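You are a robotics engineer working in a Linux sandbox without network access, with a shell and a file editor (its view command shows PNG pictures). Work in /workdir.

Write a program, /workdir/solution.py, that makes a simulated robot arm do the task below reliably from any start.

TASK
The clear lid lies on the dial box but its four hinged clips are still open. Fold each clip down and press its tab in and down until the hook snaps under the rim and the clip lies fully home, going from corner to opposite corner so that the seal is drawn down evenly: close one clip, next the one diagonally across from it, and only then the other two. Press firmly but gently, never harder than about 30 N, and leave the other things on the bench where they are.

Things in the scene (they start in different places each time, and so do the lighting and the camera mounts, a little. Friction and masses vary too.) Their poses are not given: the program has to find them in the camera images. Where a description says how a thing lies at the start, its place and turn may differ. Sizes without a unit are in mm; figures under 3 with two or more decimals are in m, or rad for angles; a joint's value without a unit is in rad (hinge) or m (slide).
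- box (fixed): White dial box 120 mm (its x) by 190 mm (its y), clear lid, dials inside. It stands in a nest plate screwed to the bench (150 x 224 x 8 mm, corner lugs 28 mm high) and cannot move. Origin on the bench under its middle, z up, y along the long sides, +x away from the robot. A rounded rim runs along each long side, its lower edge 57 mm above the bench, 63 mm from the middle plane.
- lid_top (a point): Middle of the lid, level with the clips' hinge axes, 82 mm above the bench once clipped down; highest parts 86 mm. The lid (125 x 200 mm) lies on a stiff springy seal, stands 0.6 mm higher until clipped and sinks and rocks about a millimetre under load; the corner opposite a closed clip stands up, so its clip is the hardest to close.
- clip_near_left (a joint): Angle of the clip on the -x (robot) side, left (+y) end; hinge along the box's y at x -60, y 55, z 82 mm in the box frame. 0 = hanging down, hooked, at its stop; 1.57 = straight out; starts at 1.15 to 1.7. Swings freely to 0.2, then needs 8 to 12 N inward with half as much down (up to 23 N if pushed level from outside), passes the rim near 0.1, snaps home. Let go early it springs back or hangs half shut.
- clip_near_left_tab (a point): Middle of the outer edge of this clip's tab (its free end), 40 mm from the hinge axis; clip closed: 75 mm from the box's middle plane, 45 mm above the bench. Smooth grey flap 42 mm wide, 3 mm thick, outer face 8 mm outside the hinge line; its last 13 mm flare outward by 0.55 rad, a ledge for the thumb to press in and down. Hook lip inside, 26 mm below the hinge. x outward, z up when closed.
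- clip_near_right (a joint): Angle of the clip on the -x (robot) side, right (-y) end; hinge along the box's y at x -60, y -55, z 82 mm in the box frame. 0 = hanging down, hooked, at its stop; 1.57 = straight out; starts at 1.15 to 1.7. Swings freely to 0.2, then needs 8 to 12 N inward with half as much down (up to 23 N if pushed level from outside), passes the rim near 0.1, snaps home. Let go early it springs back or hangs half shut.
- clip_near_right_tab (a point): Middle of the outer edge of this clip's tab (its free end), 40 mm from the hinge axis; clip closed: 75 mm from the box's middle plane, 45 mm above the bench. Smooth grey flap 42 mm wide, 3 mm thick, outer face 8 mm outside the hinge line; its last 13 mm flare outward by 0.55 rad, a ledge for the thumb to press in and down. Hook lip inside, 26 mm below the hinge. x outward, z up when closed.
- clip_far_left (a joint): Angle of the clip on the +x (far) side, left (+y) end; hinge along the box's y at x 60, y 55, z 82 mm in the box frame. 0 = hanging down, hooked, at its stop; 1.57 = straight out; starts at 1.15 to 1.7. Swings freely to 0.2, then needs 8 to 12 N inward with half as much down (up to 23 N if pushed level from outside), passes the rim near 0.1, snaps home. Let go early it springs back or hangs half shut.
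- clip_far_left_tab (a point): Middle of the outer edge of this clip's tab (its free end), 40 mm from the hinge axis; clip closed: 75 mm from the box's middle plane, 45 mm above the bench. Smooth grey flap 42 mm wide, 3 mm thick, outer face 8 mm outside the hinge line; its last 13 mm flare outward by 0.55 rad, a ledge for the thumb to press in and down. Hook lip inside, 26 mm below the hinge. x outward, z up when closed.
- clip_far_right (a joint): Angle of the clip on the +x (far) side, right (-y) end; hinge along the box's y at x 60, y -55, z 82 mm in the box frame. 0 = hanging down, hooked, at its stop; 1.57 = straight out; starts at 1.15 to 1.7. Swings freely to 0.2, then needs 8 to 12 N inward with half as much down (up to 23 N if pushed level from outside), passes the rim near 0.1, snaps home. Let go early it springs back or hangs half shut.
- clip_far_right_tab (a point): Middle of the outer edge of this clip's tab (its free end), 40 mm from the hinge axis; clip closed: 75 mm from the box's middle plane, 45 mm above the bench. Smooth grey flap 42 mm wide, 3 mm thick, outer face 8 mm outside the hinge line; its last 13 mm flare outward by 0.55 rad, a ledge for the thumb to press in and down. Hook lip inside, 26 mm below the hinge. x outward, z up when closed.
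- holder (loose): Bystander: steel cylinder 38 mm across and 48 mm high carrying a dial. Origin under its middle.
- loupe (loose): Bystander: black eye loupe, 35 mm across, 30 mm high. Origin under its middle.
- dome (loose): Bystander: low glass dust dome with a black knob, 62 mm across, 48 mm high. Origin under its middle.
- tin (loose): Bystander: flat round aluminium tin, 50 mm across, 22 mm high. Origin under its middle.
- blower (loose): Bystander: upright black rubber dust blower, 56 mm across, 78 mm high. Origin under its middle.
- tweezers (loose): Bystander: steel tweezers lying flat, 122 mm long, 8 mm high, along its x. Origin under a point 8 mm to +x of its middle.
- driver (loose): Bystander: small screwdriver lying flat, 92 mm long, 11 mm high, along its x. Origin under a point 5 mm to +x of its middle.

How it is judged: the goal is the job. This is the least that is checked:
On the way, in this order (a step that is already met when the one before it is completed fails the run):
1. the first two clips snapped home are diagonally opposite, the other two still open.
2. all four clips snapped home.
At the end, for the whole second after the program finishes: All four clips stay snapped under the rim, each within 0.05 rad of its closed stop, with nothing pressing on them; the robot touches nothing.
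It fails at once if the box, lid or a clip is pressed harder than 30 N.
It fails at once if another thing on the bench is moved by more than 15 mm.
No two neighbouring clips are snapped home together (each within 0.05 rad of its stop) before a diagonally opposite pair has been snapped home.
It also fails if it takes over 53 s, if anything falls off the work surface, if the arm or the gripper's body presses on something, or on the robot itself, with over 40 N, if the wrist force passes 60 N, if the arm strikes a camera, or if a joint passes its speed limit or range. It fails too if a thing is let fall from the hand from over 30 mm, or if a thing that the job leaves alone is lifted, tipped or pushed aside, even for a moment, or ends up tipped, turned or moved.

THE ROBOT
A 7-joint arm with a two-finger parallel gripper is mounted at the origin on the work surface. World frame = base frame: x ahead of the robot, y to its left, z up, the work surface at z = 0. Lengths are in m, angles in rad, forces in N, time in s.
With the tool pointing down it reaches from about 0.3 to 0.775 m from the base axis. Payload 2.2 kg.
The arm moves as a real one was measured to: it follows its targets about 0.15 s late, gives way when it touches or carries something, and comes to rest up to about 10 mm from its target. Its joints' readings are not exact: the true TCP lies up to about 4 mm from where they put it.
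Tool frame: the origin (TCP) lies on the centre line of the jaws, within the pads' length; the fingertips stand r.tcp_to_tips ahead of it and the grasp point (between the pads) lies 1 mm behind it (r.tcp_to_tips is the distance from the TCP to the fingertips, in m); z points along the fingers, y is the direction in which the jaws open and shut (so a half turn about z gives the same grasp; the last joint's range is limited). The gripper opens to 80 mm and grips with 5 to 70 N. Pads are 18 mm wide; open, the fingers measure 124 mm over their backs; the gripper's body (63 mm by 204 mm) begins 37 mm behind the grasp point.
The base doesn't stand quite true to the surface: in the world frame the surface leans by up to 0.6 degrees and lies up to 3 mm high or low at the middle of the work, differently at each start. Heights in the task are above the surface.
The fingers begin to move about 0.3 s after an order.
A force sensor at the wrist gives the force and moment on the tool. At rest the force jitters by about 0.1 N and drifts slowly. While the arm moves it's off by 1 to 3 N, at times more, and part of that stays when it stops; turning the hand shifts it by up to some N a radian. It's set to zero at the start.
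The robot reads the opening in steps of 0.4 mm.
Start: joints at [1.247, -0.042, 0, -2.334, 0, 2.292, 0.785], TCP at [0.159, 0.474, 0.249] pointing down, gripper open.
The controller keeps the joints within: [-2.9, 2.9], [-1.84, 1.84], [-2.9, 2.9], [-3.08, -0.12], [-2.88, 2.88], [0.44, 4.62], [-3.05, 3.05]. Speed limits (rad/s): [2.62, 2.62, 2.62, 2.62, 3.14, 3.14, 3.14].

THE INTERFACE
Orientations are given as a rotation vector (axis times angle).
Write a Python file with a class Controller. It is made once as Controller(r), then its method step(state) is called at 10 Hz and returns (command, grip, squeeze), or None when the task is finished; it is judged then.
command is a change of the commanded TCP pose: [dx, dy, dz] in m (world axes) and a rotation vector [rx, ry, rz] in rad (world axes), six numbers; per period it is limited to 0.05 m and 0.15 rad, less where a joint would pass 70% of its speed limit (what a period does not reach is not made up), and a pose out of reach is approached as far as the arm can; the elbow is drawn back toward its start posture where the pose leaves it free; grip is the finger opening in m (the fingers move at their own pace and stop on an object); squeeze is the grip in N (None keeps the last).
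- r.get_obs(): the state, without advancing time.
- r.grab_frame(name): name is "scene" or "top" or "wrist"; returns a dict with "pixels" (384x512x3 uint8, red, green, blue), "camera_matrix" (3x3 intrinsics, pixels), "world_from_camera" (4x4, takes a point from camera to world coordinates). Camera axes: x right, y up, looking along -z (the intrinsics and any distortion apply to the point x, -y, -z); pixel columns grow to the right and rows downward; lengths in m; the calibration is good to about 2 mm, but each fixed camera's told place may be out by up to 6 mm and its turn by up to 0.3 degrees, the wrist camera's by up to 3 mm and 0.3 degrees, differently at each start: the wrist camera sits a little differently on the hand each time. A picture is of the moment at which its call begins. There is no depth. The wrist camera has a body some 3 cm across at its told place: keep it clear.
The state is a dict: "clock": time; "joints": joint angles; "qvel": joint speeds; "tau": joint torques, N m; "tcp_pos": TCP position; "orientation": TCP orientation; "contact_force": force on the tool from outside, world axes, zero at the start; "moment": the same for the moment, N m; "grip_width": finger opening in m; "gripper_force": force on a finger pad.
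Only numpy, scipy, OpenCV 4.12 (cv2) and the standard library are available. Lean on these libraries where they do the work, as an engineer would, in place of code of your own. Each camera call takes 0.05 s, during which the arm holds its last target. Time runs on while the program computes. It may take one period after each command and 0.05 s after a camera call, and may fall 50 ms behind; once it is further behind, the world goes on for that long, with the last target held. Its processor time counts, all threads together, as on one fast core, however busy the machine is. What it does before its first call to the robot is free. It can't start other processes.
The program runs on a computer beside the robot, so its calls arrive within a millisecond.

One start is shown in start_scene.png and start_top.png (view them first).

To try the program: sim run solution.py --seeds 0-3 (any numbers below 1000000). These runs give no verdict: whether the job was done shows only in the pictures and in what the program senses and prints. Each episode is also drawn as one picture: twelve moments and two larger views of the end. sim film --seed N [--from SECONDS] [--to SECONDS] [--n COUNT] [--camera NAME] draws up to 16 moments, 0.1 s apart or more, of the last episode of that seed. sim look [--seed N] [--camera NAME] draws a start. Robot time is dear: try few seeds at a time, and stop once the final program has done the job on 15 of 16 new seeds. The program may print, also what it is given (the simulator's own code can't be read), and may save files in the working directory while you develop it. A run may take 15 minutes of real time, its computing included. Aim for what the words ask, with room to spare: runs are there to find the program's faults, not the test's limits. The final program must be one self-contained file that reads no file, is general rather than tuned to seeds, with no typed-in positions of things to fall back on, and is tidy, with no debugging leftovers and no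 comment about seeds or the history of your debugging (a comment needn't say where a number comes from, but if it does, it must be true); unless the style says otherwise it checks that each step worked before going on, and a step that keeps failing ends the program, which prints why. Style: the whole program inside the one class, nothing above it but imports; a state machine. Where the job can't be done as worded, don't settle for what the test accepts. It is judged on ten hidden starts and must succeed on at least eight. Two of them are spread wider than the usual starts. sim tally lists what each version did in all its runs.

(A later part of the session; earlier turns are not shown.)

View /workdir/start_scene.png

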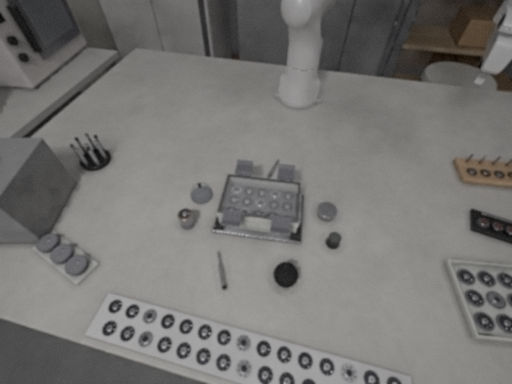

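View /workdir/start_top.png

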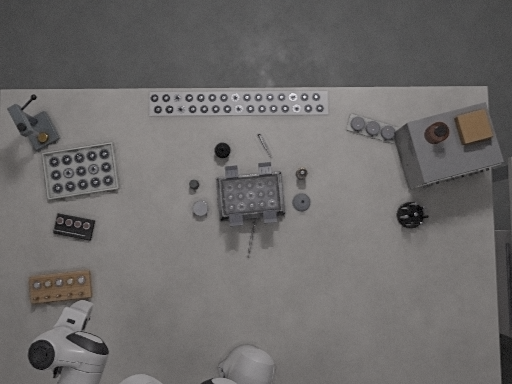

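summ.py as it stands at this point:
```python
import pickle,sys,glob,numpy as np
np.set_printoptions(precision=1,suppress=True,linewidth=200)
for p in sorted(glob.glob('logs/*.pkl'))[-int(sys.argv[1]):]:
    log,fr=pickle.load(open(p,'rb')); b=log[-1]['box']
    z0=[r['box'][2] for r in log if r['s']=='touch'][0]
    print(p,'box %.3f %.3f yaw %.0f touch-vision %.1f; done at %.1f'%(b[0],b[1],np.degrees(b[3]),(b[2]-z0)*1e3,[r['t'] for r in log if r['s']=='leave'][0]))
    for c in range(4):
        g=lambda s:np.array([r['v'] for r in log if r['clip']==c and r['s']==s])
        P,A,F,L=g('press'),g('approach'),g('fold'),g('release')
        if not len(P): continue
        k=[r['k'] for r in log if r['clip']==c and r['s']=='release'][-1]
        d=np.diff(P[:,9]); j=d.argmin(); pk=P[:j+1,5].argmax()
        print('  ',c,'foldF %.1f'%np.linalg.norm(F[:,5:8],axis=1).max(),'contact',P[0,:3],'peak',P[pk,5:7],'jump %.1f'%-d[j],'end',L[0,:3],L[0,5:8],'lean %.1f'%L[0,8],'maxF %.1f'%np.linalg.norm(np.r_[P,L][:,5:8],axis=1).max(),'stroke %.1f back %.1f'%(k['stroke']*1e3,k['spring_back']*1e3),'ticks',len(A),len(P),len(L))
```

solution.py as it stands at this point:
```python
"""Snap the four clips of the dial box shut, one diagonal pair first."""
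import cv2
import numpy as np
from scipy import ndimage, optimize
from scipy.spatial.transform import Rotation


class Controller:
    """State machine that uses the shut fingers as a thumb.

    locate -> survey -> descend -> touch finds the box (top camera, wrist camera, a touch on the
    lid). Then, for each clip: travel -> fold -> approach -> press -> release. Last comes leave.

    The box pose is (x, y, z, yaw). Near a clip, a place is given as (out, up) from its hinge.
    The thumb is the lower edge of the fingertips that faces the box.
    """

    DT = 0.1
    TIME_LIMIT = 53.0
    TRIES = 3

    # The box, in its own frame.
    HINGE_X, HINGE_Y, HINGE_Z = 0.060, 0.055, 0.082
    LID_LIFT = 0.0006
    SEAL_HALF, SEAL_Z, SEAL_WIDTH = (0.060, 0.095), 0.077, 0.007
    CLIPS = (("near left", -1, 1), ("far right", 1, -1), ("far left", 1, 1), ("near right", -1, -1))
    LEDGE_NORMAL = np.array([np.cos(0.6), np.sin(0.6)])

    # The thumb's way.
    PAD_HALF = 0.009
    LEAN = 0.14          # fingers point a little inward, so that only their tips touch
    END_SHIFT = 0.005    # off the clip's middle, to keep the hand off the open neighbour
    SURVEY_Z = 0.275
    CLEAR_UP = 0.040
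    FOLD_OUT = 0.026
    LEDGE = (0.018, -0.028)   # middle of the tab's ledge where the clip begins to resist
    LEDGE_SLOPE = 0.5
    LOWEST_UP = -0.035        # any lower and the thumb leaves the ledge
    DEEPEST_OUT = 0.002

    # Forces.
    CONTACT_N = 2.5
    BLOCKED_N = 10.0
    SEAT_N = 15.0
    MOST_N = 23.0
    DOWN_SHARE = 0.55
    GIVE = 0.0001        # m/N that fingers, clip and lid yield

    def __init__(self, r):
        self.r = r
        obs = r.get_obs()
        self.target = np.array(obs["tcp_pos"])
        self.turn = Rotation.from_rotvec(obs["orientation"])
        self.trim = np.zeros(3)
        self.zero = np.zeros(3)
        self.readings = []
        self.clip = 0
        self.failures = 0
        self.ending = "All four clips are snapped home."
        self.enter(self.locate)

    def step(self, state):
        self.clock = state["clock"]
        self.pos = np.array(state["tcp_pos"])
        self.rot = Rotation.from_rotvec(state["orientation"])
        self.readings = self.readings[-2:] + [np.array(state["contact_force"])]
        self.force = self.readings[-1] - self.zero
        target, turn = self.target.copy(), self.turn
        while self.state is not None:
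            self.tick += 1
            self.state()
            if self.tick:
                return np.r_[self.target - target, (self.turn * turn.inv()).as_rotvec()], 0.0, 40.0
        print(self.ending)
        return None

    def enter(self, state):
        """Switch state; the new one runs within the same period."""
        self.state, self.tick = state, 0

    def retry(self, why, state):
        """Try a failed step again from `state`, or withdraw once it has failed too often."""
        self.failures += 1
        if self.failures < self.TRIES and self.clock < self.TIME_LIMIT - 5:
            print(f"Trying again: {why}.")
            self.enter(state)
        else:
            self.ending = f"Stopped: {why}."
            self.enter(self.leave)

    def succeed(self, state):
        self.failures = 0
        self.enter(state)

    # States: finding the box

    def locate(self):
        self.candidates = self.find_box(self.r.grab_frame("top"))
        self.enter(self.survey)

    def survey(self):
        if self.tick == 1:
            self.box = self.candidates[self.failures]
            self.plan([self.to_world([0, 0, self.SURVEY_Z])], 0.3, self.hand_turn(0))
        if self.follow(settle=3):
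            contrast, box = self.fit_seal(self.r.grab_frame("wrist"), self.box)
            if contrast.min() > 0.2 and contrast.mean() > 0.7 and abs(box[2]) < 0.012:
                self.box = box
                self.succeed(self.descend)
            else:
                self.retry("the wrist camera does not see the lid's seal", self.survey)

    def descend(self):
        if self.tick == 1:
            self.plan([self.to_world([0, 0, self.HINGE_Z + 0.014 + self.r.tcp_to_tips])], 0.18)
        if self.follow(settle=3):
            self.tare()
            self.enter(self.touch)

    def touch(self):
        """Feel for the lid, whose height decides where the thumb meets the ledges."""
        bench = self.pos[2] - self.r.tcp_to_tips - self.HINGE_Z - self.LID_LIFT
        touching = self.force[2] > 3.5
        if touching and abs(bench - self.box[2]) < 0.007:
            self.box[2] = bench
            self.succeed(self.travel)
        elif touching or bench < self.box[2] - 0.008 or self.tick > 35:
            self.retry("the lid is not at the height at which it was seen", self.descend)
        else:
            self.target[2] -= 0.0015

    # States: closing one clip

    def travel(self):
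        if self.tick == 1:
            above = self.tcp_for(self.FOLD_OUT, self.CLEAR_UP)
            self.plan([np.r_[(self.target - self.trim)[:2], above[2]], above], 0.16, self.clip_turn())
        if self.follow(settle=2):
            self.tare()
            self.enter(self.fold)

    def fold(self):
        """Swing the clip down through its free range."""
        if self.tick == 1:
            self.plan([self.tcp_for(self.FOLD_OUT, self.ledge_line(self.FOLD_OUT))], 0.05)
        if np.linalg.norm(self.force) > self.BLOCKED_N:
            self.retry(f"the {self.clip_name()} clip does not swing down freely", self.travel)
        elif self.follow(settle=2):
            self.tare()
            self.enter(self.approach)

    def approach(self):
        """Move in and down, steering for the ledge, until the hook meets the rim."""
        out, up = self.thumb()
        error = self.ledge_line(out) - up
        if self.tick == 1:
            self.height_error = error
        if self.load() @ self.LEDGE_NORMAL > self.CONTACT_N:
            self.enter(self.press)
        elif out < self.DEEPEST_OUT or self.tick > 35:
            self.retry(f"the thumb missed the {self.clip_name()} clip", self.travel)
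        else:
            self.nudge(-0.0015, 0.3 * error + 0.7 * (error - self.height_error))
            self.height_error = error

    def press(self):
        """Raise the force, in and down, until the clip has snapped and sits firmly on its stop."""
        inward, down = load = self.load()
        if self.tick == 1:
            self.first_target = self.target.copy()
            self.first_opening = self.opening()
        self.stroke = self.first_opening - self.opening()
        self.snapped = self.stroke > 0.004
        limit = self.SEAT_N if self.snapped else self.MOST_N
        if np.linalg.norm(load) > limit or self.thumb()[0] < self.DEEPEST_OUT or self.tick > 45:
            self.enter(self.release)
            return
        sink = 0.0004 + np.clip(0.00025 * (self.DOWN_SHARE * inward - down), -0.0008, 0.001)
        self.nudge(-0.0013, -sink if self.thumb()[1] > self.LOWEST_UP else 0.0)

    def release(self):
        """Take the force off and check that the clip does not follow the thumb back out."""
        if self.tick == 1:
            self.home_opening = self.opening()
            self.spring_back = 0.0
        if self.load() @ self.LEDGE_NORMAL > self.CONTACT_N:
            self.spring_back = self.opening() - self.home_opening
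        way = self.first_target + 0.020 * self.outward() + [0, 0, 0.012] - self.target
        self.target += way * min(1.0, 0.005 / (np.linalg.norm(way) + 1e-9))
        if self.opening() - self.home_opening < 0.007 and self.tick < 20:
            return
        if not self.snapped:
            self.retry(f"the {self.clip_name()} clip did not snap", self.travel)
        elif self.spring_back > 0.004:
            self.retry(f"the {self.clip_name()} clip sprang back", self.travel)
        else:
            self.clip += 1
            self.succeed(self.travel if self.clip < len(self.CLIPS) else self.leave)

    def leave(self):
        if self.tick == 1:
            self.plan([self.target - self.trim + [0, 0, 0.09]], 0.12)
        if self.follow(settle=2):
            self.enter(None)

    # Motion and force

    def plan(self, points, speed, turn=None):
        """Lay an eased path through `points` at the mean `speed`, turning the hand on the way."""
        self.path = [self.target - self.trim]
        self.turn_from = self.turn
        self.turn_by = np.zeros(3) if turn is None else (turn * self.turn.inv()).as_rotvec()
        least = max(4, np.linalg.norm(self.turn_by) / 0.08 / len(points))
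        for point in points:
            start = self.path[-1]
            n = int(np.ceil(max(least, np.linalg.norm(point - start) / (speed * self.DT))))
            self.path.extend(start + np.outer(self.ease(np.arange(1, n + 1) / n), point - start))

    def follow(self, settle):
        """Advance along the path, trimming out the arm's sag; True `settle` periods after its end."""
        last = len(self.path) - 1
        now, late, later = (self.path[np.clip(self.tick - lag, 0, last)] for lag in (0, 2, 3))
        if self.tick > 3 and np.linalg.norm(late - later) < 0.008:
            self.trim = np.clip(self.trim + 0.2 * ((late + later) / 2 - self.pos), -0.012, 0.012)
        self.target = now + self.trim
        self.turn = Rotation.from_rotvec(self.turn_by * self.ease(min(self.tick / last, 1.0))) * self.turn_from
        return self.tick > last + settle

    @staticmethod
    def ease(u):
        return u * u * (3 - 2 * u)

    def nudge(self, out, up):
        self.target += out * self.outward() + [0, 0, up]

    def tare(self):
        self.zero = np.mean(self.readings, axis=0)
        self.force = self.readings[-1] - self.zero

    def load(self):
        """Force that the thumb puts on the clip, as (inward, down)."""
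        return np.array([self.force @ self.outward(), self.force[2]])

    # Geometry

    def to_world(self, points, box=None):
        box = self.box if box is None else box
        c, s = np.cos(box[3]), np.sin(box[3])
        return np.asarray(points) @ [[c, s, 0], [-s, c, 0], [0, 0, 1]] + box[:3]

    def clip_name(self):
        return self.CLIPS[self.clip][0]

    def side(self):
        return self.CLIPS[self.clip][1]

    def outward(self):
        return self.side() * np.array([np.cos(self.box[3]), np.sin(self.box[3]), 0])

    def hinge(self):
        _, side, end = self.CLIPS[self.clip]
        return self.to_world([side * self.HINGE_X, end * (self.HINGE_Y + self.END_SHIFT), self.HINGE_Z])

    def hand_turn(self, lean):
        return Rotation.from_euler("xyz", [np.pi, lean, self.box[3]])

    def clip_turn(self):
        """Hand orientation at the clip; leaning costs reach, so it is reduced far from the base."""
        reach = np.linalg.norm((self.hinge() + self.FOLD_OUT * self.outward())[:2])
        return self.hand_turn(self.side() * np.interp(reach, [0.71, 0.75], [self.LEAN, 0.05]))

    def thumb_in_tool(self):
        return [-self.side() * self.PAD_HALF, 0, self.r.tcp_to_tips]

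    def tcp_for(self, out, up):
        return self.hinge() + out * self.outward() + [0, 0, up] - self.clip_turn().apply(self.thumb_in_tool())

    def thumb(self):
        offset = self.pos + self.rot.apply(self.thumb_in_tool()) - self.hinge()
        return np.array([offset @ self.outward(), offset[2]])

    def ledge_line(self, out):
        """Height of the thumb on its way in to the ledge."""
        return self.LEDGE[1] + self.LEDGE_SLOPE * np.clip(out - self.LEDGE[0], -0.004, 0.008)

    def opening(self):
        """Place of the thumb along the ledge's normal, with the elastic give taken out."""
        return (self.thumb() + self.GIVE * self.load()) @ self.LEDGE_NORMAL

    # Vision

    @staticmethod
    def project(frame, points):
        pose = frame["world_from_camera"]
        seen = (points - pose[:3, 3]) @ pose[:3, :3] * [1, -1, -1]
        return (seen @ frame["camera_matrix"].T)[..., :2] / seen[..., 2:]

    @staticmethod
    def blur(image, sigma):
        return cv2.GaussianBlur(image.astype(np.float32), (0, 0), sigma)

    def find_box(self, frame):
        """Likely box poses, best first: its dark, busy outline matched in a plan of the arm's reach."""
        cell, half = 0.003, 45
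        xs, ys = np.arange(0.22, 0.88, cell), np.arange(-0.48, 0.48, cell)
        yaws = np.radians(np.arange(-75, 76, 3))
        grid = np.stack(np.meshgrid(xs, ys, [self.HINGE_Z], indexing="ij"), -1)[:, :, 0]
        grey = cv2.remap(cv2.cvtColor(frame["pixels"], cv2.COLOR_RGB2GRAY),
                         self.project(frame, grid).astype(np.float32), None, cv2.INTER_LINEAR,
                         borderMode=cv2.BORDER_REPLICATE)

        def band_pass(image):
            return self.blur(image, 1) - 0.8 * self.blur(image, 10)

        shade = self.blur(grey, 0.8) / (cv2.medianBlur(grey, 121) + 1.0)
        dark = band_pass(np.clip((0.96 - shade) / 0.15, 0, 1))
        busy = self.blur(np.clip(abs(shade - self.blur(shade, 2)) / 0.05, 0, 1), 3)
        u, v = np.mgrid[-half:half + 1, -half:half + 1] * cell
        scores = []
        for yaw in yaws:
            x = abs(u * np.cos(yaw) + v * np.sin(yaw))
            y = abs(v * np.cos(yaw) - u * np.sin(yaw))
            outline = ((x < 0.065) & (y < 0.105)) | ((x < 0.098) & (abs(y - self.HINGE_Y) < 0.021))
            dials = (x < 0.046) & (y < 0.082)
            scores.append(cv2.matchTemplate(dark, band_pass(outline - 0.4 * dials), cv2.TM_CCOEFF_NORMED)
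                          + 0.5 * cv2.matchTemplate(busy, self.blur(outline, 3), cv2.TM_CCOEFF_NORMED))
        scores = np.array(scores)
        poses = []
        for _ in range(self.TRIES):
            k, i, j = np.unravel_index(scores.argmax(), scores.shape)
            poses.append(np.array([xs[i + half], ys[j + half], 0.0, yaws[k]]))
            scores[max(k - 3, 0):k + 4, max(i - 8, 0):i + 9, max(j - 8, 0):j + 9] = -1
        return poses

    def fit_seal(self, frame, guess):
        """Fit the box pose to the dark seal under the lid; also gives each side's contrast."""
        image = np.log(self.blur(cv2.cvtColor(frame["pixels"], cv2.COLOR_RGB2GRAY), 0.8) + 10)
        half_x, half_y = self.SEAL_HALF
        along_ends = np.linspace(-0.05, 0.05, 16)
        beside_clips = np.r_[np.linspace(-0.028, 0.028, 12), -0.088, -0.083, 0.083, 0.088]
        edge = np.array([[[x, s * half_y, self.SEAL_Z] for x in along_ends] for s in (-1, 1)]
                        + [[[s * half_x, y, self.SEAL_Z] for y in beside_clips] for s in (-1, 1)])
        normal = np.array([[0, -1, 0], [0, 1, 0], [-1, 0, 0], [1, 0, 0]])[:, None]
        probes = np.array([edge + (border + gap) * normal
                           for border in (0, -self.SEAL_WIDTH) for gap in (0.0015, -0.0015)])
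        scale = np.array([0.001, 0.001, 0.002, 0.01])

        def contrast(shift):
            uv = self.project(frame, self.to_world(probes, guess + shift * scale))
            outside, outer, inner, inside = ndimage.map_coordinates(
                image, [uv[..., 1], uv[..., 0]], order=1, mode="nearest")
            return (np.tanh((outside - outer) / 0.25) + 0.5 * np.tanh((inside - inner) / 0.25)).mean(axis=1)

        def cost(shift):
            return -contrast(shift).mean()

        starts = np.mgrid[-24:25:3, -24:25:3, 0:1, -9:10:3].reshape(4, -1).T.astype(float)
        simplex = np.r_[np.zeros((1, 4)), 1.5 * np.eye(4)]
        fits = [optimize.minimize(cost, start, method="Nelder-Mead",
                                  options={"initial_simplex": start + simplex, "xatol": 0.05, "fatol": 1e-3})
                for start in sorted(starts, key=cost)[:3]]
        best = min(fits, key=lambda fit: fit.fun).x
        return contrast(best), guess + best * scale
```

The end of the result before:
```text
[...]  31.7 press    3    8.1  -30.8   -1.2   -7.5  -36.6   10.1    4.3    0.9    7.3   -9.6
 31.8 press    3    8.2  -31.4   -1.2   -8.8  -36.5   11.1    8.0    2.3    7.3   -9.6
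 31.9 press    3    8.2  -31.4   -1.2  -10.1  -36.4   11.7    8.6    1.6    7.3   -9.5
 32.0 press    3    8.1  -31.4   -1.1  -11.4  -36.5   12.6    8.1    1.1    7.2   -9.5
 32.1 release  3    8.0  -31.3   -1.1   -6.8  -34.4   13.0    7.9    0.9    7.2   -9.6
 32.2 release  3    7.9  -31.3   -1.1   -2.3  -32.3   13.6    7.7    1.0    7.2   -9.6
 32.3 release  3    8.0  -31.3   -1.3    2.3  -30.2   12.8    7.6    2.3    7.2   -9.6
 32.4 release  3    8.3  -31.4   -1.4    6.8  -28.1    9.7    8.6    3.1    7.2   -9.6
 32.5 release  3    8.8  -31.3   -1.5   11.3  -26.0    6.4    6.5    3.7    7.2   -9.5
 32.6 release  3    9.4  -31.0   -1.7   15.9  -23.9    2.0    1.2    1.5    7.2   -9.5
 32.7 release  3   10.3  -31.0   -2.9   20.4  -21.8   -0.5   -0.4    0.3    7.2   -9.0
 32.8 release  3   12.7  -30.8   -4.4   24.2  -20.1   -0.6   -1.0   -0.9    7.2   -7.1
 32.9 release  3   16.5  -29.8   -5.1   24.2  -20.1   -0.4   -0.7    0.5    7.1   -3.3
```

```bash
cd /workdir; cat > insp.py <<'E'
import pickle,sys,glob,numpy as np,cv2
from solution import Controller as C
c=C.__new__(C); rows=[]
for p in sorted(glob.glob('logs/*.pkl'))[-int(sys.argv[1]):]:
    log,fr=pickle.load(open(p,'rb')); b=log[-1]['box']; row=[]
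    lim=np.array([2.62]*4+[3.14]*3)
    print({s:round(float(max(np.max(abs(r['st']['qvel'])/lim) for r in log if r['s']==s)),2) for s in('survey','descend','travel','leave','inspect') if any(r['s']==s for r in log)})
    for side,(n,f) in zip((-1,1),fr[-2:]):
        a=cv2.resize(f['pixels'][...,::-1],None,fx=2,fy=2,interpolation=cv2.INTER_CUBIC)
        for th,col in((0,(0,255,0)),(0.1,(0,0,255))):
            x=15*np.cos(th)+37*np.sin(th); z=15*np.sin(th)-37*np.cos(th)
            for e in(-1,1):
              for y0,y1 in((.026,.036),(.074,.084)):
                P=c.to_world([[side*(.06+x/1e3),e*y,.082+z/1e3] for y in(y0,y1)],b)
                cv2.polylines(a,[np.int32((c.project(f,P)*2+.5)*16)],False,col,1,cv2.LINE_AA,4)
        row.append(a[:600,100:1000])
    rows.append(cv2.hconcat(row))
cv2.imwrite('z.png',cv2.vconcat(rows))
E
python3 insp.py 2
```

View /workdir/z.png

```text
{'survey': 0.2, 'descend': 0.2, 'travel': 0.38, 'leave': 0.19, 'inspect': 0.69}
{'survey': 0.25, 'descend': 0.17, 'travel': 0.47, 'leave': 0.2, 'inspect': 0.69}
```

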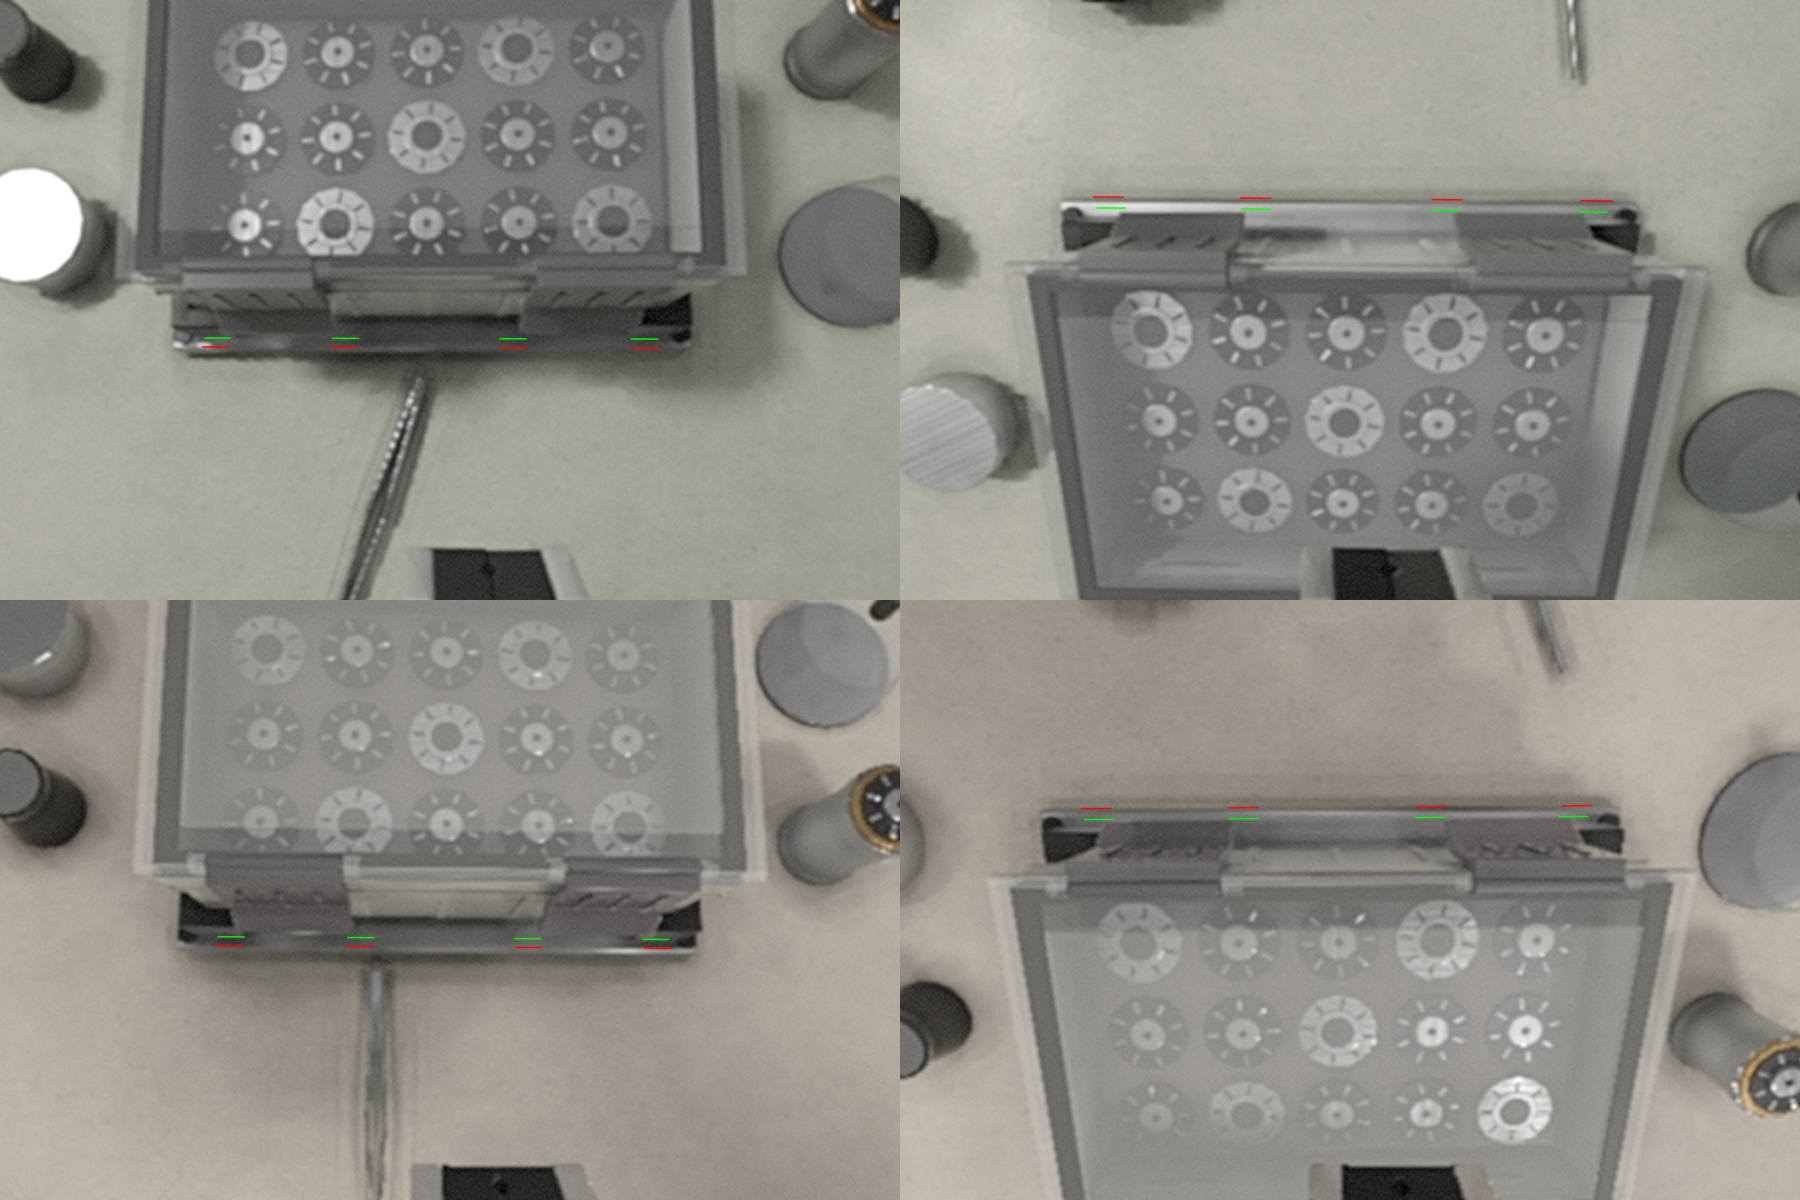

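```bash
cd /workdir; python3 - <<'E'
s=open('solution.py').read()
def rep(a,b):
    global s
    assert s.count(a)==1,a
    s=s.replace(a,b)
rep('"""Snap the four clips of the dial box shut, one diagonal pair first."""\n','')
rep('"""State machine that uses the shut fingers as a thumb.','"""State machine that snaps the box\'s clips home, diagonally, with the shut fingers as a thumb.')
rep("SEAT_N = 15.0","SEAT_N = 17.0")
rep("    DEEPEST_OUT = 0.002\n","    DEEPEST_OUT = 0.002\n    SNAP_STROKE = 0.004       # more than the ledge moves before the hook has passed the rim\n")
rep("self.stroke = self.first_opening - self.opening()\n        self.snapped = self.stroke > 0.004","self.snapped = self.widest[self.clip] - self.opening() > self.SNAP_STROKE")
rep("self.first_opening = self.opening()","self.widest[self.clip] = max(self.widest[self.clip], self.opening())")
rep("        self.failures = 0\n        self.ending","        self.widest = np.full(len(self.CLIPS), -np.inf)\n        self.failures = 0\n        self.ending")
rep("self.spring_back > 0.004","self.spring_back > 0.003")
rep("""above], 0.16, self.clip_turn())
        if self.follow(settle=2):
            self.tare()
            self.enter(self.fold)
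""","""above], 0.13, self.clip_turn())
        if not self.follow(settle=2):
            return
        if np.linalg.norm(self.pos - self.path[-1]) < 0.008:
            self.tare()
            self.enter(self.fold)
        elif self.tick > len(self.path) + 15:
            self.retry(f"the hand does not get above the {self.clip_name()} clip", self.travel)
""")
rep("-0.012, 0.012)","-0.02, 0.02)")
open('solution.py','w').write(s)
s=open('mkdev.sh').read()
rep("        s.log.append(row)","        row['k']['stroke']=s.widest[min(s.clip,3)]-getattr(s,'home_opening',0)\n        s.log.append(row)")
rep("[s.to_world([s.views[0][0],0,.17])],.15","[s.to_world([s.views[0][0],0,.17])],.1")
open('mkdev.sh','w').write(s)
s=open('summ.py').read()
rep("    for c in range(4):","    print('   lowest in descend %.1f'%min((r['st']['tcp_pos'][2]-.0906-b[2])*1e3 for r in log if r['s']=='descend'),'lowest crossing %.1f'%min(r['v'][1] for r in log if r['s']=='travel' and abs(r['v'][2])<30 and r['clip']>0 and r['v'][0]>0))\n    for c in range(4):")
open('summ.py','w').write(s)
E
sh mkdev.sh
cp dev.py t1.py; cat >> t1.py <<'E'
Dev=Controller
class Controller(Dev):
    LEAN=0.05
    looked=False
    def travel(s):
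        if s.clip==2 and not s.looked: s.enter(s.peek)
        else: super().travel()
    def peek(s):
        if s.tick==1: s.plan([s.target-s.trim+[0,0,.08],s.candidates[0][:3]+[0,0,s.SURVEY_Z]],.2,s.hand_turn(0))
        if s.follow(3): s.r.grab_frame('wrist'); s.looked=True; s.enter(s.travel)
E
cp dev.py t2.py; cat >> t2.py <<'E'
Dev=Controller
class Controller(Dev):
    def clip_turn(s): return s.hand_turn(0.32 if s.side()>0 else -0.14)
    def press(s):
        s.MOST_N=4.5 if s.clip==1 and s.failures==0 else 23.
        super().press()
E
sim run t1.py --seeds 3; sim run t2.py --seeds 20; python3 summ.py 2; python3 - <<'E'
import pickle,glob,numpy as np,cv2
from solution import Controller as C
c=C.__new__(C)
log,fr=pickle.load(open(sorted(glob.glob('logs/*.pkl'))[-2],'rb')); b=log[-1]['box']; im=[]
for n,f in fr[1:3]:
    U,V=np.mgrid[.12:-.12:700j,.12:-.12:700j]
    im.append(cv2.remap(f['pixels'][...,::-1].copy(),c.project(f,c.to_world(np.stack([U,V,U*0+.078],-1),b)).astype(np.float32),None,cv2.INTER_CUBIC))
cv2.imwrite('z2.png',cv2.hconcat(im))
E
python3 insp.py 2
```

View /workdir/z2.png

View /workdir/z.png

```text
seed 3: ran (43.58 s, 0.12 s of it while the program computed)
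  peaks (forces smoothed over 0.04 s; joint_speed as a share of its limit): {'wrist_N': 18.92, 'joint_speed': 0.7}
  printed:
    seal [1.28 1.31 1.27 0.83] [ 0.5666  0.0172 -0.0013  0.1375] coarse err [ 0.0016  0.0052 -0.0013 -0.0195]
    All four clips are snapped home.
    /workdir/logs/1799225077860.pkl
seed 3 drawn, picture: /workdir/pics/film_8_3.png
1 run
seed 20: ran (46.07 s, 0.17 s of it while the program computed)
  peaks (forces smoothed over 0.04 s; joint_speed as a share of its limit): {'wrist_N': 18.84, 'joint_speed': 0.53}
  printed:
    seal [1.29 1.29 1.21 0.7 ] [ 0.6087 -0.1035  0.0024 -0.1917] coarse err [0.0047 0.0075 0.0024 0.0178]
    Trying again: the far right clip did not snap.
    All four clips are snapped home.
    /workdir/logs/1799225115870.pkl
seed 20 drawn, picture: /workdir/pics/film_9_20.png
1 run
logs/1799225077860.pkl box 0.567 0.017 yaw 8 touch-vision -1.6; done at 38.0
   lowest in descend 13.5 lowest crossing 32.9
   0 foldF 1.9 contact [ 16.2 -27.8  -0. ] peak [6.5 2.9] jump 3.0 end [  8.9 -30.4  -0.1] [15.2  8.   0.1] lean 1.8 maxF 17.9 stroke 6.2 back 0.1 ticks 8 16 10
   1 foldF 1.1 contact [ 16.6 -26.6  -2.3] peak [7.6 2.6] jump 4.4 end [  9.2 -31.3  -2.3] [15.8  7.   0.1] lean 0.5 maxF 17.3 stroke 7.4 back 0.5 ticks 16 21 9
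   2 foldF 1.6 contact [ 16.5 -26.9  -0.4] peak [6. 2.] jump 3.5 end [  9.5 -31.3  -0.4] [16.3  7.4  0.2] lean 0.4 maxF 17.9 stroke 6.8 back 0.9 ticks 16 21 9
   3 foldF 1.7 contact [ 16.1 -27.7   0.3] peak [6.5 3.1] jump 2.1 end [  9.1 -30.    0.4] [16.   8.5 -0.4] lean 1.6 maxF 18.7 stroke 5.6 back 0.1 ticks 8 17 10
logs/1799225115870.pkl box 0.609 -0.104 yaw -11 touch-vision -1.0; done at 40.5
   lowest in descend 13.0 lowest crossing -19.3
   0 foldF 1.2 contact [ 15.8 -27.6  -0.1] peak [7.1 3. ] jump 2.8 end [  8.1 -30.6  -0.2] [16.2  8.4  0.5] lean 6.7 maxF 18.9 stroke 6.5 back 0.1 ticks 8 17 10
   1 foldF 2.0 contact [ 14.8 -25.1  -1.3] peak [6.5 3.6] jump 2.8 end [ 14.3 -25.1  -0.8] [ 2.6  5.8 -0.9] lean 18.8 maxF 17.5 stroke 6.4 back 0.5 ticks 33 19 14
   2 foldF 2.4 contact [ 15.  -26.8   0.9] peak [5.1 2.5] jump 2.1 end [  8.8 -30.3   1.1] [16.2  7.5 -1.7] lean 15.4 maxF 18.3 stroke 5.8 back 0.7 ticks 16 19 9
   3 foldF 1.8 contact [ 16.  -27.6   0.1] peak [6.8 2.5] jump 3.0 end [  9.2 -30.3   0.2] [15.2  8.2 -0.1] lean 6.9 maxF 17.9 stroke 5.8 back 0.1 ticks 8 15 10
{'survey': 0.23, 'descend': 0.19, 'travel': 0.27, 'leave': 0.19, 'inspect': 0.69}
{'survey': 0.28, 'descend': 0.16, 'travel': 0.46, 'leave': 0.18, 'inspect': 0.52}
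```

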